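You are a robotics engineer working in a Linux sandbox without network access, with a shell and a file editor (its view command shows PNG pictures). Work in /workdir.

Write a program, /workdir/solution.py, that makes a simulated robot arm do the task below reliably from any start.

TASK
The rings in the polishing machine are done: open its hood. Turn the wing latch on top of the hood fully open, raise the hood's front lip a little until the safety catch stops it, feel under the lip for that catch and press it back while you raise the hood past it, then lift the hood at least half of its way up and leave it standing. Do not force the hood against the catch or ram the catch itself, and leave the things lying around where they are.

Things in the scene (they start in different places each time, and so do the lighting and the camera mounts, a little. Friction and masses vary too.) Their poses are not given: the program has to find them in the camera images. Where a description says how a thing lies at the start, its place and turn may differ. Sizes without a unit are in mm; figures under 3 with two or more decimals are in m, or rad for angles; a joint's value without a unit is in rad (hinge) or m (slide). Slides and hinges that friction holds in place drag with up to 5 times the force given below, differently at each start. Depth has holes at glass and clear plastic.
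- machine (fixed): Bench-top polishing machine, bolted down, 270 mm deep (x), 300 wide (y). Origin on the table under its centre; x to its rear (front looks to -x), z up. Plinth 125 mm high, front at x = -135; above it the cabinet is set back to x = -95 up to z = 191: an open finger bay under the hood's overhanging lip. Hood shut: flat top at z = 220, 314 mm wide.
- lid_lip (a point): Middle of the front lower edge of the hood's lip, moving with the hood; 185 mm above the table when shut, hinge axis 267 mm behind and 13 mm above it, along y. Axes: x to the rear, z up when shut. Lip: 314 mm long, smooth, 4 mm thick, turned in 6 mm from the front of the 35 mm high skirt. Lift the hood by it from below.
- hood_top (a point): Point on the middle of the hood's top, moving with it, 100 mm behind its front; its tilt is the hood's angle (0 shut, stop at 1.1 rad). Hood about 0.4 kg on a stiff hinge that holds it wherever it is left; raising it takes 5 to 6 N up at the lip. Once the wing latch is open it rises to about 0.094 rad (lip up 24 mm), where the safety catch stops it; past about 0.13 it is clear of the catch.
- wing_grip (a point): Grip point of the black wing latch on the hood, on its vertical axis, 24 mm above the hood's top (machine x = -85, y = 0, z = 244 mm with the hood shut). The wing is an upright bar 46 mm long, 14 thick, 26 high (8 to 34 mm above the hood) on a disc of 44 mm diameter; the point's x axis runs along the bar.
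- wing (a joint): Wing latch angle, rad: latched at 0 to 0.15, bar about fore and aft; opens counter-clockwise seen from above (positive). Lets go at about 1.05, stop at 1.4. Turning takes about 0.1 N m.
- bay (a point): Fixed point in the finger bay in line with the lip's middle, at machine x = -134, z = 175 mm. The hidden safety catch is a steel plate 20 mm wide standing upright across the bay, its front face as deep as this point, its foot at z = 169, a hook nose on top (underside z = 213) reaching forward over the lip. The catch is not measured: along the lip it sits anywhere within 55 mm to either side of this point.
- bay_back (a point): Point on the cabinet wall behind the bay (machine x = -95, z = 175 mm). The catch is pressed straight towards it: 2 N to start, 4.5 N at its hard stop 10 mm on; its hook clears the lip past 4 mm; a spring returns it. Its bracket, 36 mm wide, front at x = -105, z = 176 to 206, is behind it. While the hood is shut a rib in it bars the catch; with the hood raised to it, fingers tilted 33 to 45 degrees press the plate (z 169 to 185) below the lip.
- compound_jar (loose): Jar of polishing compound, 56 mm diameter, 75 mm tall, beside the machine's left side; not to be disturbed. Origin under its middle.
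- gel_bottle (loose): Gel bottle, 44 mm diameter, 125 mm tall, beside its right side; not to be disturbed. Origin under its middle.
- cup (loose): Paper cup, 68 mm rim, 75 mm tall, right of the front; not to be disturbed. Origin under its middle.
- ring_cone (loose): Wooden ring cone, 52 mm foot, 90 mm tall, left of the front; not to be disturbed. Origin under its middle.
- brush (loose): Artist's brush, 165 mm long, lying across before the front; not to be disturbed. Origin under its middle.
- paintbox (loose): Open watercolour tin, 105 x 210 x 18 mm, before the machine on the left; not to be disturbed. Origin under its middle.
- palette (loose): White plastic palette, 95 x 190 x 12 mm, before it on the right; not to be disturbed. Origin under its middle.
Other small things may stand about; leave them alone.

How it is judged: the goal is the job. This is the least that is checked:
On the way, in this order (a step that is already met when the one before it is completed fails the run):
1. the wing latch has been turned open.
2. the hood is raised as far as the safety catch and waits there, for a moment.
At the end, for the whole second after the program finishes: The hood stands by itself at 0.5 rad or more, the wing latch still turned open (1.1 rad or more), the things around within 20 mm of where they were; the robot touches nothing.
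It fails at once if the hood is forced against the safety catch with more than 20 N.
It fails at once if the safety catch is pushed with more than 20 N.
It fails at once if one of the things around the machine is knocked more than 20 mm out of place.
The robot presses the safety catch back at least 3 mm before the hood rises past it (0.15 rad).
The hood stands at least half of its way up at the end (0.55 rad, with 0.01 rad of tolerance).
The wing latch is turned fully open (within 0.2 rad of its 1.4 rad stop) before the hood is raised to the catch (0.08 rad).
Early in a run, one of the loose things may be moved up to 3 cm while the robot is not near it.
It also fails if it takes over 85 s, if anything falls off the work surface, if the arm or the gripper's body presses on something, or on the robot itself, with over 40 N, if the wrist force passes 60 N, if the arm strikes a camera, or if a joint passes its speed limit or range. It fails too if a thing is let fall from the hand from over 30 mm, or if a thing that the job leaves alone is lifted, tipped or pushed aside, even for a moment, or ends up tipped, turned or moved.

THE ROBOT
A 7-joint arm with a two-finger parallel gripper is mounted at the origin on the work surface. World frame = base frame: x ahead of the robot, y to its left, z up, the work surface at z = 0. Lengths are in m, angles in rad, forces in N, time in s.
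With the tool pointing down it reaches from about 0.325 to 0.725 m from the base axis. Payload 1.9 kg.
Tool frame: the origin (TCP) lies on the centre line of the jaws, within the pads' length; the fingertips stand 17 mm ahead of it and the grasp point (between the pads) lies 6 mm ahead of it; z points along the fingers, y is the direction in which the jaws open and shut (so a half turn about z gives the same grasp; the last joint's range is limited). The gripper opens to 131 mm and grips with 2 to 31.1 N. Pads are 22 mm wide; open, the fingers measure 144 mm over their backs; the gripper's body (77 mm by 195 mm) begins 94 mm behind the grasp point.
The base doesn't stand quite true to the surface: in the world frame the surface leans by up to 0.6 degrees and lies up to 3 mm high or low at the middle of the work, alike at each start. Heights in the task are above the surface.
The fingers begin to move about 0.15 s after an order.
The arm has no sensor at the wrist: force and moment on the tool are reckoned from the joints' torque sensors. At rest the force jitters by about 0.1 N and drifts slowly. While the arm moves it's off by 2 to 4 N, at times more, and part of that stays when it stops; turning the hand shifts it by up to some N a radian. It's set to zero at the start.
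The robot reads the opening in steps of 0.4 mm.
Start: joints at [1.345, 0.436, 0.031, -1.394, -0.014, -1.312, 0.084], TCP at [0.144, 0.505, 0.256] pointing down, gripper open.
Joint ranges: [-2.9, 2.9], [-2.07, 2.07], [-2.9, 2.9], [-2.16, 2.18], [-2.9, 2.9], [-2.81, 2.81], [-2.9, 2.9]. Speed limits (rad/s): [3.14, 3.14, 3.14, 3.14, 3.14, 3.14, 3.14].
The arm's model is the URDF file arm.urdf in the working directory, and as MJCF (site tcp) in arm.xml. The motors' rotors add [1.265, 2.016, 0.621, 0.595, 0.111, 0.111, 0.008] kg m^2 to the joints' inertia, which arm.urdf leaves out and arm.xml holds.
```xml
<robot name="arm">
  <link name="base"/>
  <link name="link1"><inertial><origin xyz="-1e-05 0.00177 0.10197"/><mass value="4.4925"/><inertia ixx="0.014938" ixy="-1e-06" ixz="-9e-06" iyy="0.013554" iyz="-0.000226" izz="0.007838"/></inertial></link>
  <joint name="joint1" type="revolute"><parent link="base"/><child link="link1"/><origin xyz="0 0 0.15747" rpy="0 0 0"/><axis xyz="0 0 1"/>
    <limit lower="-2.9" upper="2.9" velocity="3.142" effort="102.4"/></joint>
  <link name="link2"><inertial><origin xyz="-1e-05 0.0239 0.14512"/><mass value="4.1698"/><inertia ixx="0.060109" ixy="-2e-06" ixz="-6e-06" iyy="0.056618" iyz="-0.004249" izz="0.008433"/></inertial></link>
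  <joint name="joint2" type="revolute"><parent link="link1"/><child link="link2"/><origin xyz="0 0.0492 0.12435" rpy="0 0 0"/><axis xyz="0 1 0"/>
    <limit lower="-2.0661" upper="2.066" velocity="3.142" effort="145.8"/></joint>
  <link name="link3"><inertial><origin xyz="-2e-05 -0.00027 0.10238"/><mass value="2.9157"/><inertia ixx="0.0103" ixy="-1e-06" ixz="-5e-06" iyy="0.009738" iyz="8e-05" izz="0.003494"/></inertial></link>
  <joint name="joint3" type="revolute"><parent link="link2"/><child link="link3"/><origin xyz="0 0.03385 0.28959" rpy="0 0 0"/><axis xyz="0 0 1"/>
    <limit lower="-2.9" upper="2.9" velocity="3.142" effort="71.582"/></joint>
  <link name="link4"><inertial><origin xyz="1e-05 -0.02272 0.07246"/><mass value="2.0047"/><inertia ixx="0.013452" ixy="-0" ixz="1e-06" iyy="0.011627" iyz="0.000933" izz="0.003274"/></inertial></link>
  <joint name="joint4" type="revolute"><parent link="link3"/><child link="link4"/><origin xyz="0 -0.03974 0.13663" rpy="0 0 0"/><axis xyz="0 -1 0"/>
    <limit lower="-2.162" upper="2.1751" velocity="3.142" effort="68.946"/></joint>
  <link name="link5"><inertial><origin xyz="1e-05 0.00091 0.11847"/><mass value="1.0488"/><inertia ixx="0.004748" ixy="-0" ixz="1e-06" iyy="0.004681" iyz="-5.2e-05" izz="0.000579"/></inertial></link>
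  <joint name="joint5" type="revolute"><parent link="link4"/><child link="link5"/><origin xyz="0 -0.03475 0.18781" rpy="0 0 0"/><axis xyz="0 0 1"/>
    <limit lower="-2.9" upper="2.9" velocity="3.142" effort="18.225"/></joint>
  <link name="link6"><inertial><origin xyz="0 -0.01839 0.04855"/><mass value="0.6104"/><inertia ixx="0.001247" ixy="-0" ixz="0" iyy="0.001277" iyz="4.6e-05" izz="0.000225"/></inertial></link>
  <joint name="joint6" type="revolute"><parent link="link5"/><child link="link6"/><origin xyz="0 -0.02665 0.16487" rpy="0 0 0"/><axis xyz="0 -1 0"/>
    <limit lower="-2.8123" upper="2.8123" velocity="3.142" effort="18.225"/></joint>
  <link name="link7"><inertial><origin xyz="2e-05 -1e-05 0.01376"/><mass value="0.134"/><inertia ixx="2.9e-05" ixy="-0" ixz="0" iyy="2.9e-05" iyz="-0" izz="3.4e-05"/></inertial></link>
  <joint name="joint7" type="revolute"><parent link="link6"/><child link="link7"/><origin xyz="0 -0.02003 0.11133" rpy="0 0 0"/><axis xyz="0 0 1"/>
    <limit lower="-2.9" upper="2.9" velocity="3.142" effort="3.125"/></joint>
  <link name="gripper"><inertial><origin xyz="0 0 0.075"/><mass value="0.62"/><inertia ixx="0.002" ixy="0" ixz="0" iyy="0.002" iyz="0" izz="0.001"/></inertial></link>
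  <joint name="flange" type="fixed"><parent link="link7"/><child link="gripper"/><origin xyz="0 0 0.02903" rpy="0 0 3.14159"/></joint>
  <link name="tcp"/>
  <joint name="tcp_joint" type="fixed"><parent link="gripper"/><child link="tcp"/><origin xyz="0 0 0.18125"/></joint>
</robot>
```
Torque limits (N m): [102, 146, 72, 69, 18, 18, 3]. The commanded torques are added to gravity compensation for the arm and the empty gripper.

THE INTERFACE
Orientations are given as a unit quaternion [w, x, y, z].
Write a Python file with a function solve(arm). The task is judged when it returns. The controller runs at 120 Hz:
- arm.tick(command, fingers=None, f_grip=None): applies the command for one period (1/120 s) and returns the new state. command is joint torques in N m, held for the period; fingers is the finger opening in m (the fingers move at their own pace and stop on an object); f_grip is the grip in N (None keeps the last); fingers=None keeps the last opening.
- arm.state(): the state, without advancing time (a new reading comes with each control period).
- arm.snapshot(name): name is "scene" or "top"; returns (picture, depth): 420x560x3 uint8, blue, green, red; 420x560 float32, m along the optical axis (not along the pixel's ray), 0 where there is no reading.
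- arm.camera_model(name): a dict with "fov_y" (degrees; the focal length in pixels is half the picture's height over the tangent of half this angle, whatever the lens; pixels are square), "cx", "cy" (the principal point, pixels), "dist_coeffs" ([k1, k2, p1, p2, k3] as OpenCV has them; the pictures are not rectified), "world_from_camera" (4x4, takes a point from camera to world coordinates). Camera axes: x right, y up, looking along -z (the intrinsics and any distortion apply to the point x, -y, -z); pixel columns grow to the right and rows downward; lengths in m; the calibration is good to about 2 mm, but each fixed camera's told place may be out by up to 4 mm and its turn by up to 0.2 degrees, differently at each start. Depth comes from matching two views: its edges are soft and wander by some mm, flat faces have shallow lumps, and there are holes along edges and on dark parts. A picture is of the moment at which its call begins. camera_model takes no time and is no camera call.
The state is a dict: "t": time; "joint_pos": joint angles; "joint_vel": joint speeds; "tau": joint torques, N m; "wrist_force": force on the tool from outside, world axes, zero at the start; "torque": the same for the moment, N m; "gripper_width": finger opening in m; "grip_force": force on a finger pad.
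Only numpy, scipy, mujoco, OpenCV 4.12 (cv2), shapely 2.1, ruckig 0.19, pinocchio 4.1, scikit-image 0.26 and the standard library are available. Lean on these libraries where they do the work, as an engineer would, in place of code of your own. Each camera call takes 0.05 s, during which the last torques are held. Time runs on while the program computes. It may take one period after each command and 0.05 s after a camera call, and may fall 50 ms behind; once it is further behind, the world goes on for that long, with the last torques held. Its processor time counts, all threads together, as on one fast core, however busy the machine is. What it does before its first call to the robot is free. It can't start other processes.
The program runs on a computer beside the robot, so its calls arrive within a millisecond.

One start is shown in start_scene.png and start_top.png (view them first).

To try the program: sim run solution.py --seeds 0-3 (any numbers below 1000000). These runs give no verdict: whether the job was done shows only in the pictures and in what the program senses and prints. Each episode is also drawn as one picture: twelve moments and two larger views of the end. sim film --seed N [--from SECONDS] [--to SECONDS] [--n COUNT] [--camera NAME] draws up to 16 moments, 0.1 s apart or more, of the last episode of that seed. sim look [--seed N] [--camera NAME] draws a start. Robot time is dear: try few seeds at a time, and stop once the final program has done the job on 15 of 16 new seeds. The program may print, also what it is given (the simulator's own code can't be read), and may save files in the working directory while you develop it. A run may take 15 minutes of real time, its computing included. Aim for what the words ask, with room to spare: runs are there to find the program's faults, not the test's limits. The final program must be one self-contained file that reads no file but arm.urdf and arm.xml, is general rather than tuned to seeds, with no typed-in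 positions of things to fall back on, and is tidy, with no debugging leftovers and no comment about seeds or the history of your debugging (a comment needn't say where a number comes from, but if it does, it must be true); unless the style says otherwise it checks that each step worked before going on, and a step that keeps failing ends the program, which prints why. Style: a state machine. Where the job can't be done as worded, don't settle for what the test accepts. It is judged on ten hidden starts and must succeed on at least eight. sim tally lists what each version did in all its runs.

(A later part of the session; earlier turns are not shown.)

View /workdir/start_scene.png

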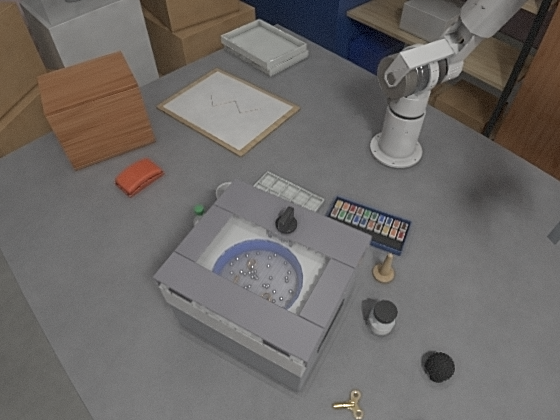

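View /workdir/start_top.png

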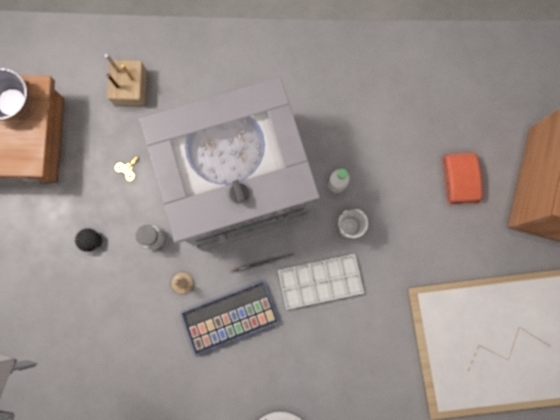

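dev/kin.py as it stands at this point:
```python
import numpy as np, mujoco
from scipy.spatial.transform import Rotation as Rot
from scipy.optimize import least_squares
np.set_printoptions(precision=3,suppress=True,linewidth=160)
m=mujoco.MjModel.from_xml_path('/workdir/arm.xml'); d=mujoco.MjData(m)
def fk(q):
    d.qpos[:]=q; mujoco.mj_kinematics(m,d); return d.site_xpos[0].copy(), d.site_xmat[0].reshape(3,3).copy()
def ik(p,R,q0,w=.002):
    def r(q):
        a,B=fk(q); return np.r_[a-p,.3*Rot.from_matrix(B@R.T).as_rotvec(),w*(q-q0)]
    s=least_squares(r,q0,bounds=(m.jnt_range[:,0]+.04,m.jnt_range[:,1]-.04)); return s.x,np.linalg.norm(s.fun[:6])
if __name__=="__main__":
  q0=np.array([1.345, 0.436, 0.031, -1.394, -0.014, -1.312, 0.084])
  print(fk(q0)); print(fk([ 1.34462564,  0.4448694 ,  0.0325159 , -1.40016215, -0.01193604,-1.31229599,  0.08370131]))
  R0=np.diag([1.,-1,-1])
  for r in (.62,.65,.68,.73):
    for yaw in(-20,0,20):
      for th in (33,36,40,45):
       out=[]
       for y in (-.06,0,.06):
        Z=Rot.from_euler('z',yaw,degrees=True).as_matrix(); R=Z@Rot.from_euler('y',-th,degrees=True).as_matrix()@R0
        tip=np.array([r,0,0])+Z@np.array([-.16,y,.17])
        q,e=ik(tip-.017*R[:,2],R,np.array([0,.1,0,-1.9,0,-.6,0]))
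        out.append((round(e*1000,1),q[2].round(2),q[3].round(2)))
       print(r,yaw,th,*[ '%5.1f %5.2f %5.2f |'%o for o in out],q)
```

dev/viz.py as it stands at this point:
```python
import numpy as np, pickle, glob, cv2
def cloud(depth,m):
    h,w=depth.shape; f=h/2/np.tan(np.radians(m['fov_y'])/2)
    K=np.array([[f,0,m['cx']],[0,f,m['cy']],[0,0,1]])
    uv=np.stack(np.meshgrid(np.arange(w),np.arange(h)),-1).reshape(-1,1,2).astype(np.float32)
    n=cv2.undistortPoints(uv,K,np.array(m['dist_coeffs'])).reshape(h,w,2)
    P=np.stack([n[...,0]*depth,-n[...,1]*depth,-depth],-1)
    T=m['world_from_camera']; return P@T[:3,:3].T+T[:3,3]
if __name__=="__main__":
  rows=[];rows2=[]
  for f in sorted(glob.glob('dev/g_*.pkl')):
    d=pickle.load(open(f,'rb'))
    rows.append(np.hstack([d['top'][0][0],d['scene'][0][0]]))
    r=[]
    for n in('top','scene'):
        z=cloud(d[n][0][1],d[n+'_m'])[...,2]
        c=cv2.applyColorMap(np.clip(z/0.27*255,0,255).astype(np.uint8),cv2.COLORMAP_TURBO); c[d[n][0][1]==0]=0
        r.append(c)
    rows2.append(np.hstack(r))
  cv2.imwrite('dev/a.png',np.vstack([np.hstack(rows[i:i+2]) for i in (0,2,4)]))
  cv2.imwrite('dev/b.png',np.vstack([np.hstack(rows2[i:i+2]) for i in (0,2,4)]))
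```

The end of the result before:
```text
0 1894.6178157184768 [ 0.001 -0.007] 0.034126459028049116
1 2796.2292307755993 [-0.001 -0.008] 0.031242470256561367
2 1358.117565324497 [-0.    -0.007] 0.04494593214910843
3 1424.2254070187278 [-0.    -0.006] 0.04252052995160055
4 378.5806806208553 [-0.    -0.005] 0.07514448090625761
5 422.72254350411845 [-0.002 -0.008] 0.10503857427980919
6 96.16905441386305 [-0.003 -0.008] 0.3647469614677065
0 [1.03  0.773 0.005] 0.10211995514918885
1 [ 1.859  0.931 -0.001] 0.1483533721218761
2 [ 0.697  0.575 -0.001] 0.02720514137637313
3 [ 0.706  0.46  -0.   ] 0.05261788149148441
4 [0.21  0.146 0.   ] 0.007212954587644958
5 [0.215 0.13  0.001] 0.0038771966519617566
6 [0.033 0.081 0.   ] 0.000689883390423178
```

```bash
cd /workdir; cat > dev/a4.py <<'E'
import sys; sys.path.insert(0,'dev')
from kin import *
from scipy.linalg import expm
K=np.array([1900,2800,1360,1420,380,420,100.]); B=m.dof_armature.copy(); dt=1/120
def Ml(q):
    d.qpos[:]=q; mujoco.mj_forward(m,d); M=np.zeros((7,7)); mujoco.mj_fullM(m,d,M); return M-np.diag(B)
qs=[[1.345, 0.436, 0.031, -1.394, -0.014, -1.312, 0.084],[0,.7,0,-1.1,0,-1.3,0],[.8,.4,-.6,-2.05,0,-.2,.3],[1.2,.7,-.9,-1.8,0,-.4,.8]]
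def poles(q,kp,kd,ki,delay=1):
    M=Ml(q); Z=np.zeros((7,7)); I=np.eye(7); Mi=np.linalg.inv(M); Kk=np.diag(K); Bi=np.diag(1/B); C=Kk*.0005
    A=np.block([[Z,Z,I,Z,Z],[Z,Z,Z,I,Z],[-Mi@Kk,Mi@Kk,-Mi@C,Mi@C,Z],[Bi@Kk,-Bi@Kk,Bi@C,-Bi@C,Bi],[Z]*5]); E=expm(A*dt)
    G=np.hstack([-np.diag(kp),Z,Z,-np.diag(kd)])
    F=np.zeros((42,42)); F[:28,:28]=E[:28,:28]; Bd=E[:28,28:]
    U=np.hstack([G,Z,-np.diag(ki*kp)]); F[28:35]=U
    F[:28]+=Bd@U*(1-delay); F[:28,28:35]+=Bd*delay; F[35:,35:]=I; F[35:,:7]=I*dt
    z=np.linalg.eigvals(F); z=z[abs(z)>1e-3]; s=np.log(z.astype(complex))/dt; lo=s[abs(s)<80]; return (-lo.real/abs(lo)).min(),s.real.max()
if __name__=="__main__":
  for f in (.25,.35,.45,.55):
    for kd in ([50,80,25,25,5,5,.4],[70,110,35,35,7,7,.5],[90,140,45,45,8,8,.5]):
      kp=f*K; kp[6]=15
      for dl in (0.2,1):
        print(f,kd,dl,np.array([poles(q,kp,np.array(kd),4,dl) for q in qs]).T.ravel())
E
python3 dev/a4.py
```

```text
0.25 [50, 80, 25, 25, 5, 5, 0.4] 0.2 [ 0.28   0.319  0.203  0.196 -4.577 -4.577 -4.577 -4.577]
0.25 [50, 80, 25, 25, 5, 5, 0.4] 1 [ 0.233  0.233  0.235  0.235 -4.579 -4.579 -4.579 -4.579]
0.25 [70, 110, 35, 35, 7, 7, 0.5] 0.2 [ 0.222  0.423  0.281  0.284 -3.426 -3.451 -3.365 -3.37 ]
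0.25 [70, 110, 35, 35, 7, 7, 0.5] 1 [ 0.336  0.336  0.337  0.338 -3.448 -3.475 -3.382 -3.386]
0.25 [90, 140, 45, 45, 8, 8, 0.5] 0.2 [ 0.249  0.23   0.27   0.269 -2.535 -2.542 -2.517 -2.519]
0.25 [90, 140, 45, 45, 8, 8, 0.5] 1 [ 0.284  0.304  0.259  0.277 -2.546 -2.554 -2.526 -2.528]
0.35 [50, 80, 25, 25, 5, 5, 0.4] 0.2 [ 0.3    0.339  0.216  0.212 -4.577 -4.577 -4.577 -4.577]
0.35 [50, 80, 25, 25, 5, 5, 0.4] 1 [ 0.234  0.233  0.236  0.236 -4.579 -4.244 -4.579 -4.579]
0.35 [70, 110, 35, 35, 7, 7, 0.5] 0.2 [ 0.239  0.46   0.296  0.301 -4.774 -4.774 -4.774 -4.774]
0.35 [70, 110, 35, 35, 7, 7, 0.5] 1 [ 0.337  0.337  0.328  0.336 -4.749 -4.777 -4.777 -4.777]
0.35 [90, 140, 45, 45, 8, 8, 0.5] 0.2 [ 0.254  0.237  0.247  0.265 -3.779 -3.808 -3.713 -3.718]
0.35 [90, 140, 45, 45, 8, 8, 0.5] 1 [ 0.247  0.261  0.225  0.236 -3.393 -3.72  -3.721 -3.726]
0.45 [50, 80, 25, 25, 5, 5, 0.4] 0.2 [ 0.281  0.23   0.227  0.231 -4.553 -4.36  -4.55  -4.55 ]
0.45 [50, 80, 25, 25, 5, 5, 0.4] 1 [ 0.159  0.13   0.173  0.18  -3.477 -2.503 -4.553 -4.124]
0.45 [70, 110, 35, 35, 7, 7, 0.5] 0.2 [ 0.261  0.379  0.276  0.325 -4.774 -4.774 -4.774 -4.774]
0.45 [70, 110, 35, 35, 7, 7, 0.5] 1 [ 0.238  0.227  0.249  0.244 -4.777 -4.777 -4.777 -4.777]
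0.45 [90, 140, 45, 45, 8, 8, 0.5] 0.2 [ 0.23   0.243  0.216  0.242 -4.774 -4.774 -4.774 -4.774]
0.45 [90, 140, 45, 45, 8, 8, 0.5] 1 [ 0.199  0.205  0.186  0.19  -3.994 -4.252 -4.777 -4.777]
0.55 [50, 80, 25, 25, 5, 5, 0.4] 0.2 [ 0.188  0.145  0.227  0.215 -4.448 -3.076 -4.446 -4.446]
0.55 [50, 80, 25, 25, 5, 5, 0.4] 1 [ 0.067  0.045  0.089  0.083 -1.592 -0.953 -2.712 -2.074]
0.55 [70, 110, 35, 35, 7, 7, 0.5] 0.2 [ 0.263  0.231  0.239  0.273 -4.679 -4.679 -4.677 -4.677]
0.55 [70, 110, 35, 35, 7, 7, 0.5] 1 [ 0.132  0.119  0.151  0.145 -3.497 -2.757 -4.68  -4.059]
0.55 [90, 140, 45, 45, 8, 8, 0.5] 0.2 [ 0.189  0.197  0.183  0.198 -4.774 -4.774 -4.774 -4.774]
0.55 [90, 140, 45, 45, 8, 8, 0.5] 1 [ 0.134  0.133  0.137  0.135 -3.895 -3.352 -4.777 -4.342]
```

```bash
cd /workdir; cat > dev/k2.py <<'E'
import sys; sys.path.insert(0,'dev')
from kin import *
def kin(q):
    d.qpos[:]=q; mujoco.mj_kinematics(m,d); mujoco.mj_comPos(m,d); J=np.zeros((6,7)); mujoco.mj_jacSite(m,d,J[:3],J[3:],0)
    return d.site_xpos[0].copy(), d.site_xmat[0].reshape(3,3).copy(),J
F=[0,1,3,4,5,6]
def ik3(p,R,q,s):
    q=q.copy(); q[2]=s
    for i in range(40):
        a,B,J=kin(q); e=np.r_[p-a,Rot.from_matrix(R@B.T).as_rotvec()]; J=J[:,F]
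        if abs(e).max()<1e-5: break
        dq=J.T@np.linalg.solve(J@J.T+1e-5*np.eye(6),e); q[F]+=dq*min(1,.3/abs(dq).max())
    return q,abs(e).max()
for th in (34,36):
 for r in (.62,.645,.69,.75):
  for yaw in (-22,-10,0,10,22):
    Z=Rot.from_euler('z',yaw,degrees=True).as_matrix(); R=Z@Rot.from_euler('y',-th,degrees=True).as_matrix()@np.diag([1.,-1,-1])
    res=[]
    for side in (1,-1):
      best=(-9,)
      for s in np.arange(-1.3,1.31,.1):
        q=np.array([-s*.8,.4,s,-2,0,-.5,0]); Q=[];E=0
        for x,y,z in [(-.16,.088*side,.21),(-.16,.088*side,.16),(-.15,.03*side,.177),(-.15,-.02*side,.177),(-.15,-.06*side,.177)]:
            q,e=ik3(np.array([r,0,0])+Z@[x-.005,y,z]-R@[.011,0,.017],R,q,s); Q.append(q); E=max(E,e)
        Q=np.array(Q); m4=2.162+Q[:,3].min(); m6=-Q[:,5].max()
        sc=min(m4/.1,m6/.3) if E<1e-4 else -5
        if sc>best[0]: best=(sc,s,m4,m6,np.ptp(Q[:,4]),Q[:,1].max())
      res.append(np.array(best).round(2))
    print(th,r,yaw,*res)
E
python3 dev/k2.py
```

```text
34 0.62 -22 [ 1.33 -1.3   0.13  0.49  0.3   1.08] [ 0.59 -1.3   0.06  0.42  0.57  1.01]
34 0.62 -10 [ 1.06 -1.3   0.11  0.55  0.48  0.94] [ 0.53 -1.3   0.05  0.51  0.46  0.86]
34 0.62 0 [ 1.08 -1.3   0.11  0.51  0.49  0.81] [ 1.13 -1.3   0.11  0.6   0.28  0.78]
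34 0.62 10 [ 0.54 -1.3   0.05  0.57  0.41  0.81] [ 1.11 -1.3   0.11  0.76  0.19  0.88]
34 0.62 22 [ 0.74 -1.3   0.07  0.88  0.27  0.93] [ 1.59 -1.3   0.16  1.08  0.13  1.01]
34 0.645 -22 [ 1.8  -1.3   0.2   0.54  0.31  1.11] [ 1.24 -1.3   0.12  0.48  0.44  1.04]
34 0.645 -10 [ 1.7  -1.3   0.17  0.6   0.43  0.98] [ 1.16 -1.3   0.12  0.6   0.37  0.91]
34 0.645 0 [ 1.7  -1.3   0.17  0.58  0.41  0.86] [ 1.74 -1.3   0.17  0.66  0.25  0.84]
34 0.645 10 [ 1.17 -1.3   0.12  0.67  0.33  0.86] [ 1.74 -1.3   0.17  0.83  0.17  0.92]
34 0.645 22 [ 1.36 -1.3   0.14  0.96  0.23  0.97] [ 2.2  -1.3   0.22  1.12  0.12  1.04]
34 0.69 -22 [ 2.07 -1.3   0.32  0.62  0.31  1.15] [ 1.96 -1.3   0.24  0.59  0.32  1.09]
34 0.69 -10 [ 2.24 -1.3   0.29  0.67  0.37  1.04] [ 2.26 -1.3   0.23  0.68  0.28  0.98]
34 0.69 0 [ 2.3  -1.3   0.28  0.69  0.32  0.94] [ 2.5  -1.3   0.29  0.75  0.21  0.92]
34 0.69 10 [ 2.33 -1.3   0.23  0.8   0.25  0.94] [ 2.9  -1.3   0.29  0.91  0.15  0.99]
34 0.69 22 [ 2.52 -1.3   0.25  1.06  0.19  1.03] [ 3.36 -1.3   0.34  1.17  0.11  1.09]
34 0.75 -22 [ 2.36 -1.3   0.49  0.71  0.29  1.21] [ 2.31 -1.3   0.41  0.69  0.27  1.16]
34 0.75 -10 [ 2.48 -1.3   0.45  0.75  0.32  1.11] [ 2.54 -1.3   0.39  0.76  0.25  1.06]
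34 0.75 0 [ 2.67 -1.3   0.45  0.8   0.26  1.04] [ 2.79 -1.3   0.45  0.84  0.17  1.02]
34 0.75 10 [ 3.07 -1.3   0.4   0.92  0.2   1.03] [ 3.29 -1.3   0.45  0.99  0.13  1.07]
34 0.75 22 [ 3.83 -1.3   0.41  1.15  0.16  1.1 ] [ 4.06 -1.3   0.5   1.22  0.1   1.15]
36 0.62 -22 [ 1.08 -1.3   0.11  0.44  0.36  1.1 ] [ 0.34 -1.3   0.03  0.36  0.64  1.02]
36 0.62 -10 [ 0.76 -1.3   0.08  0.5   0.54  0.95] [ 0.22 -1.3   0.02  0.46  0.5   0.87]
36 0.62 0 [ 0.79 -1.3   0.08  0.45  0.51  0.81] [ 0.82 -1.3   0.08  0.56  0.29  0.78]
36 0.62 10 [ 0.22 -1.3   0.02  0.53  0.43  0.81] [ 0.8  -1.3   0.08  0.75  0.19  0.89]
36 0.62 22 [ 0.43 -1.2   0.04  0.75  0.31  0.84] [ 1.31 -1.3   0.13  1.1   0.13  1.01]
36 0.645 -22 [ 1.65 -1.3   0.17  0.49  0.36  1.12] [ 0.98 -1.3   0.1   0.43  0.49  1.05]
36 0.645 -10 [ 1.39 -1.3   0.14  0.55  0.49  0.98] [ 0.84 -1.3   0.08  0.55  0.39  0.91]
36 0.645 0 [ 1.4  -1.3   0.14  0.53  0.42  0.86] [ 1.42 -1.3   0.14  0.63  0.25  0.84]
36 0.645 10 [ 0.84 -1.3   0.08  0.64  0.34  0.86] [ 1.42 -1.3   0.14  0.82  0.18  0.93]
36 0.645 22 [ 1.07 -1.3   0.11  0.96  0.23  0.97] [ 1.92 -1.3   0.19  1.13  0.12  1.04]
36 0.69 -22 [ 1.92 -1.3   0.29  0.58  0.35  1.16] [ 1.78 -1.3   0.21  0.53  0.35  1.1 ]
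36 0.69 -10 [ 2.09 -1.3   0.26  0.63  0.41  1.04] [ 1.99 -1.3   0.2   0.64  0.3   0.98]
36 0.69 0 [ 2.15 -1.3   0.25  0.65  0.33  0.94] [ 2.4  -1.3   0.26  0.72  0.21  0.92]
36 0.69 10 [ 2.   -1.3   0.2   0.78  0.25  0.94] [ 2.57 -1.3   0.26  0.9   0.16  0.99]
36 0.69 22 [ 2.22 -1.3   0.22  1.06  0.19  1.03] [ 3.07 -1.3   0.31  1.18  0.11  1.09]
36 0.75 -22 [ 2.21 -1.3   0.46  0.66  0.33  1.22] [ 2.15 -1.3   0.38  0.65  0.31  1.16]
36 0.75 -10 [ 2.34 -1.3   0.42  0.7   0.35  1.11] [ 2.39 -1.3   0.36  0.72  0.27  1.07]
36 0.75 0 [ 2.53 -1.3   0.41  0.76  0.27  1.04] [ 2.69 -1.3   0.42  0.81  0.18  1.02]
36 0.75 10 [ 2.98 -1.3   0.36  0.9   0.2   1.03] [ 3.25 -1.3   0.42  0.97  0.14  1.07]
36 0.75 22 [ 3.82 -1.3   0.38  1.15  0.16  1.1 ] [ 4.08 -1.3   0.47  1.22  0.1   1.15]
```

```bash
cd /workdir; cat > solution.py <<'E'
"""Open the hood of the polishing machine.

A state machine: find the machine in the depth pictures, refine its place by touch, turn the
wing latch, raise the lip to the safety catch, feel for the catch, press it while raising the
hood past it, lift the hood, and step back.

Poses are in the machine's frame (x to its rear, z up) unless they say otherwise. In the bay
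the shut fingers lean towards the machine: the leading edge of their tips (the "nose") presses
the catch while their sloping upper side carries the lip.
"""
from collections import deque

import cv2
import mujoco
import numpy as np
from scipy import ndimage
from scipy.spatial.transform import Rotation, Slerp

X, Y, Z = np.eye(3)

# Machine
HOOD_TOP = 0.220
WINDOW_X = 0.005                        # centre of the hood's window, measured in the pictures
WINDOW_SIZE = np.array([0.131, 0.215])  # measured in the pictures
LIP = np.array([-0.142, 0.0, 0.185])    # hood shut; x measured in the pictures
HINGE = LIP + [0.267, 0.0, 0.013]
WING = np.array([-0.085, 0.0, 0.244])
WING_THICKNESS = 0.014
WING_LATCHED = 0.075
WING_STOP = 1.4
CATCH_X = -0.134
CATCH_HALF_WIDTH = 0.010
CATCH_RANGE = 0.055
CATCH_STROKE = 0.010
HOOD_AT_CATCH = 0.094
HOOD_CLEAR = 0.13
HOOD_HALF_WAY = 0.55

# Hand
TIP = np.array([0.0, 0.0, 0.017])       # in the tool frame
NOSE = np.array([0.011, 0.0, 0.017])
FINGERS_HALF_THICKNESS = 0.0065
TILT = np.radians(35)
DOWN = np.diag([1.0, -1.0, -1.0])
TILTED = Rotation.from_rotvec(-TILT * Y).as_matrix() @ DOWN

# Plan
FREE_Y = 0.088                          # a place along the lip that the catch cannot have
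FRONT_X = LIP[0] - 0.012                # nose clear of the hood's front
BAY_X = CATCH_X + 0.007                 # nose deep enough to carry the lip and meet the catch
PRESS_Z = 0.177
HOOD_PAST = 0.142
HOOD_GOAL = 0.80

# Arm. The joints are elastic, and position gains must stay well below their stiffness.
DT = 1 / 120
KP = np.array([760.0, 1120.0, 540.0, 570.0, 150.0, 170.0, 15.0])
KD = np.array([70.0, 110.0, 35.0, 35.0, 7.0, 7.0, 0.5])
KI = 4.0 * KP
DRY_FRICTION = np.array([1.0, 1.8, 0.7, 0.7, 0.2, 0.2, 0.03])
VISCOUS_FRICTION = np.array([0.8, 0.9, 0.55, 0.45, 0.14, 0.13, 0.08])
SWIVEL = -1.35                          # joint 3: the elbow out to the side leaves most reach
SOLVED_JOINTS = [0, 1, 3, 4, 5, 6]
FORCE_LIMIT = 45.0
TIME_LIMIT = 82.0
TRIES = 3


class StepFailed(Exception):
    """A step did not work; it may be tried again."""


class Abort(Exception):
    """It is not safe or not possible to go on."""


def turn(axis, angle):
    return Rotation.from_rotvec(angle * axis).as_matrix()


def smooth(s):
    """Minimum-jerk progress from 0 to 1."""
    return s ** 3 * (10 - 15 * s + 6 * s * s)


def ramp(t, speed, rise=0.2):
    """Distance covered after time t when gathering speed over the time `rise`."""
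    return speed * (t * t / (2 * rise) if t < rise else t - rise / 2)


def lip_at(angle):
    return HINGE + turn(Y, angle) @ (LIP - HINGE)


def hood_angle_on_fingers(nose):
    """Angle of the hood when its lip rests on the upper side of the tilted fingers."""
    normal, arm = TILTED[:, 0], LIP - HINGE
    return (np.arcsin(normal @ (nose - HINGE) / np.linalg.norm(arm))
            + np.pi / 2 - TILT + np.arctan2(-arm[2], -arm[0]))


def nose_under_lip(angle, x, y):
    """Place of the nose, at depth x, at which the fingers touch the lip."""
    lip = lip_at(angle)
    return np.array([x, y, lip[2] - (x - lip[0]) / np.tan(TILT)])


class Frame:
    """An upright frame in the world."""

    def __init__(self, origin=(0.0, 0.0, 0.0), yaw=0.0):
        self.origin = np.array(origin, float)
        self.axes = turn(Z, yaw)

    def to_world(self, points):
        return points @ self.axes.T + self.origin

    def from_world(self, points):
        return (points - self.origin) @ self.axes


class Camera:
    def __init__(self, arm, name, shape=(420, 560)):
        self.arm, self.name = arm, name
        model = arm.camera_model(name)
        focal = shape[0] / 2 / np.tan(np.radians(model["fov_y"]) / 2)
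        matrix = np.array([[focal, 0, model["cx"]], [0, focal, model["cy"]], [0, 0, 1]])
        pixels = np.indices(shape, dtype=np.float32)[::-1].reshape(2, -1).T.copy()
        xy = cv2.undistortPoints(pixels[:, None], matrix, np.asarray(model["dist_coeffs"]))[:, 0]
        pose = np.asarray(model["world_from_camera"])
        rays = np.column_stack([xy[:, 0], -xy[:, 1], -np.ones(len(xy))]) @ pose[:3, :3].T
        self.rays = rays.reshape(*shape, 3)
        self.place = pose[:3, 3]

    def cloud(self):
        """World point of each pixel, and where the depth is valid."""
        depth = self.arm.snapshot(self.name)[1]
        return self.place + self.rays * depth[..., None], depth > 0

    def find_machine(self):
        """Machine's (x, y, z, yaw) in the world from the hood's window and wing, or None."""
        points, valid = self.cloud()
        level = valid & (np.abs(points[..., 2] - HOOD_TOP) < 0.015)
        holes, _ = ndimage.label(~valid)
        for label in np.flatnonzero(np.bincount(holes.ravel())[1:] > 1500) + 1:
            hole = holes == label
            rim = cv2.dilate(hole.astype(np.uint8), np.ones((21, 21), np.uint8)).astype(bool) & valid
            if level[rim].mean() < 0.6:
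                continue
            top = np.median(points[rim & level][:, 2])
            rays = self.rays[hole]
            glass = self.place + rays * ((top - self.place[2]) / rays[:, 2:])
            centre, size, degrees = cv2.minAreaRect(glass[:, :2].astype(np.float32))
            if np.abs(np.sort(size) - WINDOW_SIZE).max() > 0.008:
                continue
            short_side = np.radians(degrees + (90 if size[0] > size[1] else 0))
            raised = points[valid & (np.abs(points[..., 2] - top - 0.030) < 0.012)]
            for yaw in (short_side, short_side + np.pi):
                frame = Frame([*centre, top - HOOD_TOP], yaw)
                frame.origin = frame.to_world(-WINDOW_X * X)
                off_wing = np.linalg.norm((frame.from_world(raised) - WING)[:, :2], axis=1)
                if np.count_nonzero(off_wing < 0.025) > 40:
                    return np.array([*frame.origin, yaw])
        return None

    def hood_angle(self, frame):
        """Hood's angle as the commonest bearing of the points over the machine, or None."""
        points, valid = self.cloud()
        offset = frame.from_world(points[valid]) - HINGE
        radius = np.hypot(offset[:, 0], offset[:, 2])
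        near = (np.abs(offset[:, 1]) < 0.15) & (radius > 0.1) & (radius < 0.26)
        angles = (np.arctan2(offset[near, 2], -offset[near, 0])
                  - np.arcsin((HOOD_TOP - HINGE[2]) / radius[near]))
        counts, edges = np.histogram(angles, bins=np.arange(-0.06, 1.2, 0.04))
        if counts.max() < 300:
            return None
        return np.median(angles[np.abs(angles - edges[counts.argmax()] - 0.02) < 0.05])


class Robot:
    """Joint servo and moves of a chosen point of the hand, in a chosen frame."""

    def __init__(self, arm):
        self.model = mujoco.MjModel.from_xml_path("arm.xml")
        self.data = mujoco.MjData(self.model)
        self.site = self.model.site("tcp").id
        self.arm = arm
        self.state = arm.state()
        self.frame = Frame()
        self.point = TIP
        self.soft = False                   # without integral action the hand yields
        self.fingers = None
        self.grip = None
        self.world_force = np.zeros(3)
        self.force_zero = np.zeros(3)
        self.relax()

    # Kinematics

    def pose_at(self, q):
        self.data.qpos[:] = q
        mujoco.mj_kinematics(self.model, self.data)
        axes = self.data.site_xmat[self.site].reshape(3, 3)
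        place = self.data.site_xpos[self.site] + axes @ self.point
        return self.frame.from_world(place), self.frame.axes.T @ axes

    def joints_for(self, place, axes, guess):
        """Joint angles near `guess` for a pose; joint 3 stays as it is in the guess."""
        q = guess.copy()
        jacobian = np.zeros((6, 7))
        for _ in range(60):
            now_place, now_axes = self.pose_at(q)
            twist = Rotation.from_matrix(axes @ now_axes.T).as_rotvec()
            error = np.concatenate([self.frame.axes @ (place - now_place), self.frame.axes @ twist])
            if np.abs(error).max() < 1e-6:
                if np.all(np.abs(q) < self.model.jnt_range[:, 1]):
                    return q
                break
            mujoco.mj_comPos(self.model, self.data)
            mujoco.mj_jac(self.model, self.data, jacobian[:3], jacobian[3:],
                          self.frame.to_world(now_place), self.model.site_bodyid[self.site])
            change = np.linalg.solve(jacobian[:, SOLVED_JOINTS], error)
            q[SOLVED_JOINTS] += change * min(1.0, 0.2 / np.abs(change).max())
        raise Abort(f"the place {place.round(3)} is out of the arm's reach")

    # Senses

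    @property
    def place(self):
        return self.pose_at(self.state["joint_pos"])[0]

    @property
    def axes(self):
        return self.pose_at(self.state["joint_pos"])[1]

    @property
    def force(self):
        """Smoothed force on the hand since the last tare."""
        return (self.world_force - self.force_zero) @ self.frame.axes

    @property
    def twist_effort(self):
        """Moment with which the servo of the last joint turns the hand to the left, pointing down."""
        return KP[6] * (self.state["joint_pos"][6] - self.q_ref[6])

    def tare(self):
        self.hold(0.25)
        self.force_zero = self.world_force.copy()

    # Servo

    def relax(self):
        """Take the present posture as the target, and so stop pushing."""
        self.q_ref = self.state["joint_pos"].copy()
        self.v_ref = np.zeros(7)
        self.integral = np.zeros(7)

    def step(self, q_ref):
        v_ref = (q_ref - self.q_ref) / DT
        a_ref = np.clip((v_ref - self.v_ref) / DT, -6.0, 6.0)
        error = self.q_ref - self.state["joint_pos"]
        if not self.soft:
            self.integral += KI * error * DT
        self.data.qpos[:] = self.state["joint_pos"]
        mujoco.mj_fwdPosition(self.model, self.data)
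        inertial = np.zeros(7)
        mujoco.mj_mulM(self.model, self.data, inertial, a_ref)
        torque = (inertial + KP * error + KD * (v_ref - self.state["joint_vel"]) + self.integral
                  + DRY_FRICTION * np.tanh(v_ref / 0.004) + VISCOUS_FRICTION * v_ref)
        self.q_ref, self.v_ref = q_ref, v_ref
        self.state = self.arm.tick(torque, self.fingers, self.grip)
        self.world_force += 0.2 * (self.state["wrist_force"] - self.world_force)
        if np.linalg.norm(self.force) > FORCE_LIMIT:
            raise Abort("the force on the hand is too high")
        if self.state["t"] > TIME_LIMIT:
            raise Abort("time is up")

    # Moves. Those with a condition `until` tell whether it stopped them.

    def hold(self, duration):
        for _ in range(round(duration / DT)):
            self.step(self.q_ref)

    def move_joints(self, goal, duration):
        start, ticks = self.q_ref, round(duration / DT)
        for tick in range(1, ticks + 1):
            self.step(start + smooth(tick / ticks) * (goal - start))

    def follow(self, pose_at_time, duration, until=None):
        for tick in range(1, round(duration / DT) + 1):
            self.step(self.joints_for(*pose_at_time(tick * DT), self.q_ref))
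            if until and until():
                return True
        return False

    def move(self, place, axes=None, speed=0.12):
        """Straight move through free space."""
        start, start_axes = self.pose_at(self.q_ref)
        ends = Rotation.from_matrix([start_axes, start_axes if axes is None else axes])
        slerp = Slerp([0, 1], ends)
        duration = 0.35 + max(np.linalg.norm(place - start) / speed,
                              (ends[1] * ends[0].inv()).magnitude() / 1.0)

        def pose(t):
            s = min(smooth(t / duration), 1.0)
            return start + s * (place - start), slerp(s).as_matrix()

        self.follow(pose, duration)

    def creep(self, direction, distance, speed, until):
        """Slow straight move that stops pushing as soon as `until` holds."""
        start, axes = self.pose_at(self.q_ref)
        stopped = self.follow(lambda t: (start + direction * ramp(t, speed), axes),
                              distance / speed + 0.1, until)
        if stopped:
            self.relax()
        return stopped

    def touch(self, direction, distance, speed, threshold=3.0):
        """Creep until something resists; the place of contact, or None.

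        The force is compared with what it was a little earlier, as its zero wanders.
        """
        self.tare()
        history = deque([0.0] * 100, maxlen=100)

        def resisted():
            history.append(-self.force @ direction)
            return history[-1] - np.mean(list(history)[:40]) > threshold

        return self.place if self.creep(direction, distance, speed, resisted) else None


class HoodOpener:
    """Each state does one step, checks it, and returns the next state."""

    def __init__(self, arm):
        self.robot = Robot(arm)
        self.cameras = [Camera(arm, "top"), Camera(arm, "scene")]
        self.drag = None                    # force that raises the hood
        self.search_y = FREE_Y              # where the search for the catch begins
        self.catch_y = None
        self.press_x = None
        self.hood = 0.0                     # hood's angle as last felt

    def run(self):
        failures = {}
        state = self.locate_machine
        while state:
            try:
                state = state()
            except StepFailed as failure:
                name = state.__name__
                failures[name] = failures.get(name, 0) + 1
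                self.report(f"{name} failed: {failure}")
                if failures[name] >= TRIES:
                    raise Abort(f"{name} failed {TRIES} times: {failure}") from None

    def report(self, text):
        print(f"{self.robot.state['t']:5.1f} s  {text}")

    def lifting_force(self):
        """Force of the hand on the lip, along the lip's way."""
        return -self.robot.force @ turn(Y, hood_angle_on_fingers(self.robot.place)) @ Z

    def leave_bay(self):
        """Draw the nose straight out to the front."""
        place = self.robot.place
        self.robot.move(np.array([FRONT_X, place[1], place[2]]), TILTED, speed=0.06)

    def raise_lip(self, x, y, angle, speed, until):
        """Move the nose straight up at depth x, at most to the hood angle `angle`.

        The arm gives way across the fingers under the hood's load. Feeding the fingers
        forward by as much keeps the nose at its depth.
        """
        robot = self.robot
        start = np.array([x, y, robot.pose_at(robot.q_ref)[0][2]])
        lag = 0.0

        def pose(t):
            nonlocal lag
            place = start + Z * ramp(t, speed)
            lag += 0.15 * ((place - robot.place) @ TILTED[:, 0] - lag)
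            return place + TILTED[:, 2] * lag / np.tan(TILT), TILTED

        height = nose_under_lip(angle, x, y)[2] - start[2]
        stopped = robot.follow(pose, height / speed + 0.1, until)
        self.hood = hood_angle_on_fingers(robot.place)
        robot.relax()
        return stopped

    # States

    def locate_machine(self):
        views = [camera.find_machine() for camera in self.cameras]
        views = np.array([view for view in views if view is not None])
        if not len(views):
            raise StepFailed("no camera finds the hood")
        if np.ptp(views[:, :3], axis=0).max() > 0.02:
            raise StepFailed("the cameras disagree on the machine's place")
        yaw = np.angle(np.exp(1j * views[:, 3]).sum())
        self.robot.frame = Frame(views[:, :3].mean(axis=0), yaw)
        self.report(f"machine at {self.robot.frame.origin.round(4)}, yaw {yaw:.3f}")
        return self.approach

    def approach(self):
        robot = self.robot
        robot.state = robot.arm.state()
        robot.relax()
        robot.fingers, robot.grip = 0.0, 30.0
        robot.move(robot.place + 0.08 * Z, speed=0.2)
        bearing = np.arctan2(robot.frame.origin[1], robot.frame.origin[0])
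        guess = np.array([bearing + 1.0, 1.0, SWIVEL, -1.4, 1.0, -1.6, 0.0])
        above = np.array([-0.11, 0.06, HOOD_TOP + 0.08])
        robot.move_joints(robot.joints_for(above, DOWN, guess), 2.2)
        if np.linalg.norm(robot.place - above) > 0.01:
            raise Abort("the hand did not arrive above the hood")
        return self.feel_top

    def feel_top(self):
        """Correct the machine's height by touching the hood beside the wing."""
        robot = self.robot
        start = np.array([-0.11, 0.06, HOOD_TOP + 0.011])
        robot.move(start, DOWN)
        contact = robot.touch(-Z, 0.022, 0.012)
        robot.move(start + 0.04 * Z, DOWN)
        if contact is None or abs(contact[2] - HOOD_TOP) > 0.008:
            raise StepFailed("the hood's top is not where it was seen")
        robot.frame.origin += (contact[2] - HOOD_TOP) * Z
        self.report(f"hood's top felt {1000 * (contact[2] - HOOD_TOP):+.1f} mm from where it was seen")
        self.wing = WING_LATCHED
        return self.turn_wing

    def turn_wing(self):
        robot = self.robot
        grasp = np.array([*WING[:2], HOOD_TOP + 0.014])
        above = grasp + 0.04 * Z
        robot.fingers = 0.045
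        robot.move(above, turn(Z, self.wing) @ DOWN)
        robot.move(grasp, speed=0.08)
        robot.soft, robot.fingers = True, 0.0
        robot.hold(0.8)
        gripped = abs(robot.state["gripper_width"] - WING_THICKNESS) < 0.003
        stopped = gripped and self.turn_to_stop()
        robot.relax()
        robot.hold(0.2)
        width = robot.state["gripper_width"]
        self.wing = np.arctan2(robot.axes[1, 0], robot.axes[0, 0])
        robot.fingers = 0.045
        robot.hold(0.5)
        robot.soft = False
        robot.move(above + 0.02 * Z)
        if not gripped or abs(width - WING_THICKNESS) > 0.003:
            raise StepFailed(f"the wing is not square between the pads (opening {1000 * width:.1f} mm)")
        if not stopped or self.wing < WING_STOP - 0.1:
            raise StepFailed(f"the wing's stop was not felt (turned to {self.wing:.2f} rad)")
        self.report(f"wing turned to its stop at {self.wing:.2f} rad")
        return self.feel_front

    def turn_to_stop(self):
        """Turn the gripped wing most of the way, then slowly until the effort rises."""
        robot = self.robot
        centre = robot.place
        centre[2] = robot.pose_at(robot.q_ref)[0][2]
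        robot.relax()
        near_stop = WING_STOP - 0.2
        start = min(self.wing, near_stop)
        robot.follow(lambda t: (centre, turn(Z, start + (near_stop - start) * smooth(t / 1.8)) @ DOWN), 1.8)
        centre[:2] = robot.place[:2]
        efforts = []

        def blocked():
            efforts.append(robot.twist_effort)
            return len(efforts) > 40 and efforts[-1] > np.mean(efforts[20:40]) + 0.25

        return robot.follow(lambda t: (centre, turn(Z, near_stop + ramp(t, 0.25)) @ DOWN), 1.8, blocked)

    def feel_front(self):
        """Correct the machine's depth by touching the hood's skirt."""
        robot = self.robot
        robot.fingers, robot.point = 0.0, NOSE
        start = np.array([FRONT_X, FREE_Y, LIP[2] + 0.018])
        if robot.place[2] > HOOD_TOP:
            robot.move(start + [-0.01, 0.0, 0.06], TILTED)
        robot.move(start, TILTED)
        contact = robot.touch(X, 0.022, 0.010)
        self.leave_bay()
        if contact is None or abs(contact[0] - LIP[0]) > 0.009:
            raise StepFailed("the hood's front is not where it was seen")
        robot.frame.origin = robot.frame.to_world((contact[0] - LIP[0]) * X)
        self.report(f"hood's front felt {1000 * (contact[0] - LIP[0]):+.1f} mm from where it was seen")
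        return self.raise_to_catch

    def raise_to_catch(self):
        robot = self.robot
        start = nose_under_lip(0.0, BAY_X, FREE_Y) - 0.005 * Z
        robot.move(np.array([FRONT_X, *start[1:]]), TILTED)
        robot.move(start, speed=0.06)
        robot.tare()
        drags = []

        def caught():
            angle, force = hood_angle_on_fingers(robot.place), self.lifting_force()
            if 0.03 < angle < 0.07:
                drags.append(force)
            if len(drags) < 30:
                return force > 32.0
            self.drag = np.median(drags)
            return force > self.drag + 4.0

        stopped = self.raise_lip(BAY_X, FREE_Y, 0.16, 0.008, caught)
        robot.hold(0.6)
        if not stopped:
            raise Abort("the safety catch did not stop the hood")
        if abs(self.hood - HOOD_AT_CATCH) > 0.012:
            self.leave_bay()
            raise StepFailed(f"the hood was held at {self.hood:.3f} rad, not at the catch")
        self.report(f"hood at the catch, {self.hood:.3f} rad; it takes {self.drag:.1f} N to raise")
        return self.find_catch

    def find_catch(self):
        """Sweep the nose along the bay until it meets the side of the catch."""
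        robot = self.robot
        robot.move(np.array([BAY_X, self.search_y, PRESS_Z]), TILTED, speed=0.06)
        contact = robot.touch(-Y, self.search_y + CATCH_RANGE, 0.02, threshold=3.5)
        if contact is None:
            self.search_y = FREE_Y
            self.leave_bay()
            robot.move(np.array([FRONT_X, FREE_Y, PRESS_Z]))
            raise StepFailed("nothing was felt along the bay")
        self.search_y = contact[1] + 0.004
        self.catch_y = contact[1] - FINGERS_HALF_THICKNESS - CATCH_HALF_WIDTH
        robot.move(np.array([BAY_X, self.search_y, PRESS_Z]), TILTED)
        self.report(f"catch felt at y = {1000 * self.catch_y:+.1f} mm")
        return self.press_catch

    def press_catch(self):
        """Press the catch gently to its stop, then ease off a little."""
        robot = self.robot
        front = CATCH_X - 0.006
        robot.move(np.array([front, robot.place[1], PRESS_Z]), TILTED, speed=0.06)
        robot.move(np.array([front, self.catch_y, PRESS_Z]), speed=0.06)
        robot.tare()
        stopped = robot.creep(X, 0.028, 0.008, lambda: -robot.force[0] > 8.0)
        depth = robot.place[0] - CATCH_X
        self.report(f"catch pressed {1000 * depth:.1f} mm, {stopped}")
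        self.press_x = robot.place[0] - 0.0015
        robot.move(np.array([self.press_x, self.catch_y, PRESS_Z]), TILTED)
        robot.hold(0.4)
        return self.raise_past_catch

    def raise_past_catch(self):
        robot = self.robot

        def done():
            return (hood_angle_on_fingers(robot.place) > HOOD_PAST
                    or self.lifting_force() > self.drag + 12.0)

        self.raise_lip(self.press_x, self.catch_y, 0.2, 0.007, done)
        self.leave_bay()
        if self.hood < HOOD_CLEAR:
            raise Abort(f"the hood was held at {self.hood:.3f} rad")
        self.report(f"hood past the catch, {self.hood:.3f} rad")
        return self.lift_hood

    def lift_hood(self):
        robot = self.robot
        y = self.catch_y - np.copysign(0.045, self.catch_y)
        reach = TILTED[:, 2] * 0.028 + y * Y
        first = self.hood - 0.025
        start = lip_at(first) + reach
        robot.move(np.array([FRONT_X, *start[1:]]), TILTED)
        robot.move(start, speed=0.06)
        robot.tare()

        def pose(t):
            return lip_at(first + (HOOD_GOAL - first) * smooth(t / 6.0)) + reach, TILTED

        blocked = robot.follow(pose, 6.0, lambda: self.lifting_force() > self.drag + 12.0)
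        self.hood = hood_angle_on_fingers(robot.place)
        robot.relax()
        robot.move(robot.place - 0.08 * X)
        if blocked:
            raise Abort(f"the hood was held at {self.hood:.3f} rad")
        return self.check_hood

    def check_hood(self):
        self.robot.hold(0.5)
        angle = self.cameras[1].hood_angle(self.robot.frame)
        self.robot.hold(0.2)
        self.report(f"hood stands at {angle} rad")
        return None


def solve(arm):
    opener = HoodOpener(arm)
    try:
        opener.run()
    except Abort as reason:
        print(f"stopped: {reason}")
E
cat > dev/wrap.txt <<'E'

import pickle as _p, time as _t
_step=Robot.step; _L=[]
def _s(self,q):
    _step(self,q); s=self.state; p,R=self.pose_at(s['joint_pos']); pr=self.pose_at(self.q_ref)[0]
    _L.append(np.r_[s['t'],p,pr,self.force,s['gripper_width'],self.twist_effort,np.arctan2(R[1,0],R[0,0]),s['joint_pos'],s['joint_vel']])
Robot.step=_s
_solve=solve
def solve(arm):
    try: _solve(arm)
    finally:
        fn='/workdir/dev/L_%d.pkl'%(_t.time_ns()//1000%10**10); print(fn); _p.dump(np.array(_L),open(fn,'wb'))
E
cat > dev/off.py <<'E'
import sys,glob,pickle,time; sys.path.insert(0,'.')
import numpy as np, solution as S
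np.set_printoptions(precision=3,suppress=True,linewidth=170)
class A:
    def __init__(s,d): s.d=d
    def camera_model(s,n): return s.d[n+'_m']
    def snapshot(s,n): return s.d[n][0]
    def state(s): return dict(t=0,joint_pos=np.array([1.345,0.445,0.031,-1.4,-0.014,-1.312,0.084]))
for f in sorted(glob.glob('dev/g_*.pkl')):
    a=A(pickle.load(open(f,'rb'))); t=time.time(); o=S.HoodOpener(a); print([c.find_machine() for c in o.cameras],time.time()-t); o.locate_machine(); print([c.hood_angle(o.robot.frame) for c in o.cameras])
print([S.hood_angle_on_fingers(S.nose_under_lip(a,-.127,0)) for a in (0,.1,.5)])
r=o.robot
for rr in (.62,.75):
 for b in (-.25,.45):
  for yw in (-.4,.4):
    r.frame=S.Frame([rr*np.cos(b),rr*np.sin(b),0],b+yw); r.point=S.TIP
    q0=a.state()['joint_pos']; p,R=r.pose_at(q0); q0=r.joints_for(p+[0,0,.08],R,q0)
    q=r.joints_for(np.array([-.11,.06,.3]),S.DOWN,np.array([b+1.,1.,S.SWIVEL,-1.4,1.,-1.6,0]))
    zs=[r.pose_at(q0+s*(q-q0))[0][2] for s in np.linspace(0,1,20)]
    q2=r.joints_for(S.WING,S.turn(S.Z,.8)@S.DOWN,q); q2=r.joints_for(S.WING,S.turn(S.Z,1.6)@S.DOWN,q2); r.point=S.NOSE
    q3=r.joints_for(np.array([-.16,.088,.16]),S.TILTED,q); q4=r.joints_for(np.array([-.154,-.06,.177]),S.TILTED,q3);q5=r.joints_for(S.lip_at(.8),S.TILTED,q3)
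    print(q,round(min(zs),3),q2[6].round(2),q3,q4[3].round(2),q5[5].round(2))
E
python3 dev/off.py
```

```text
[array([ 0.644,  0.046, -0.   ,  0.302]), array([0.643, 0.048, 0.002, 0.304])] 0.08329319953918457
  0.0 s  machine at [0.643 0.047 0.001], yaw 0.303
[np.float64(-0.006178260965723395), np.float64(0.0007864523141734164)]
[array([0.722, 0.075, 0.005, 0.044]), array([ 0.716,  0.077, -0.001,  0.042])] 0.0751187801361084
  0.0 s  machine at [0.719 0.076 0.002], yaw 0.043
[np.float64(0.007907249546979717), np.float64(-0.01698783152286855)]
[array([0.617, 0.19 , 0.002, 0.59 ]), array([0.62 , 0.184, 0.001, 0.587])] 0.09216570854187012
  0.0 s  machine at [0.619 0.187 0.001], yaw 0.589
[np.float64(-0.00015676898316593912), np.float64(-0.005446657019506404)]
[array([ 0.721, -0.051,  0.005,  5.923]), array([ 0.713, -0.053,  0.003,  5.924])] 0.09500432014465332
  0.0 s  machine at [ 0.717 -0.052  0.004], yaw -0.360
[np.float64(0.0015156194341184384), np.float64(-0.0038391433047441498)]
[array([0.715, 0.081, 0.002, 0.082]), array([0.716, 0.084, 0.006, 0.093])] 0.09278392791748047
  0.0 s  machine at [0.716 0.082 0.004], yaw 0.087
[np.float64(-0.013166200182915047), np.float64(0.010000428292273739)]
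[array([0.707, 0.053, 0.002, 0.075]), array([0.709, 0.052, 0.002, 0.079])] 0.0991814136505127
  0.0 s  machine at [0.708 0.052 0.002], yaw 0.077
[np.float64(-0.0033015407956109577), np.float64(-3.559362795111515e-05)]
[np.float64(-3.469446951953614e-16), np.float64(0.09999999999999963), np.float64(0.4999999999999999)]
[ 0.367  1.001 -1.35  -0.908  0.991 -1.758  0.118] 0.27 -1.67 [ 1.118  1.147 -1.35  -1.762  1.082 -0.687  0.165] -2.03 -0.94
[ 0.337  0.917 -1.35  -1.112  0.894 -1.684 -0.89 ] 0.261 -2.59 [ 0.462  0.827 -1.35  -2.086  1.632 -1.148 -1.837] -1.77 -1.35
[ 1.067  1.001 -1.35  -0.908  0.991 -1.758  0.118] 0.27 -1.67 [ 1.818  1.147 -1.35  -1.762  1.082 -0.687  0.165] -2.03 -0.94
[ 1.037  0.917 -1.35  -1.112  0.894 -1.684 -0.89 ] 0.261 -2.59 [ 1.162  0.827 -1.35  -2.086  1.632 -1.148 -1.837] -1.77 -1.35
[-0.037  1.166 -1.35  -0.197  1.274 -1.925  0.408] 0.3 -1.42 [ 0.811  1.257 -1.35  -1.414  1.134 -0.807  0.151] -1.68 -1.12
[ 0.023  1.099 -1.35  -0.565  1.132 -1.854 -0.702] 0.292 -2.31 [ 0.342  1.058 -1.35  -1.745  1.722 -1.263 -1.616] -1.43 -1.47
[ 0.663  1.166 -1.35  -0.197  1.274 -1.925  0.408] 0.3 -1.42 [ 1.511  1.257 -1.35  -1.414  1.134 -0.807  0.151] -1.68 -1.12
[ 0.723  1.099 -1.35  -0.565  1.132 -1.854 -0.702] 0.292 -2.31 [ 1.042  1.058 -1.35  -1.745  1.722 -1.263 -1.616] -1.43 -1.47
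```

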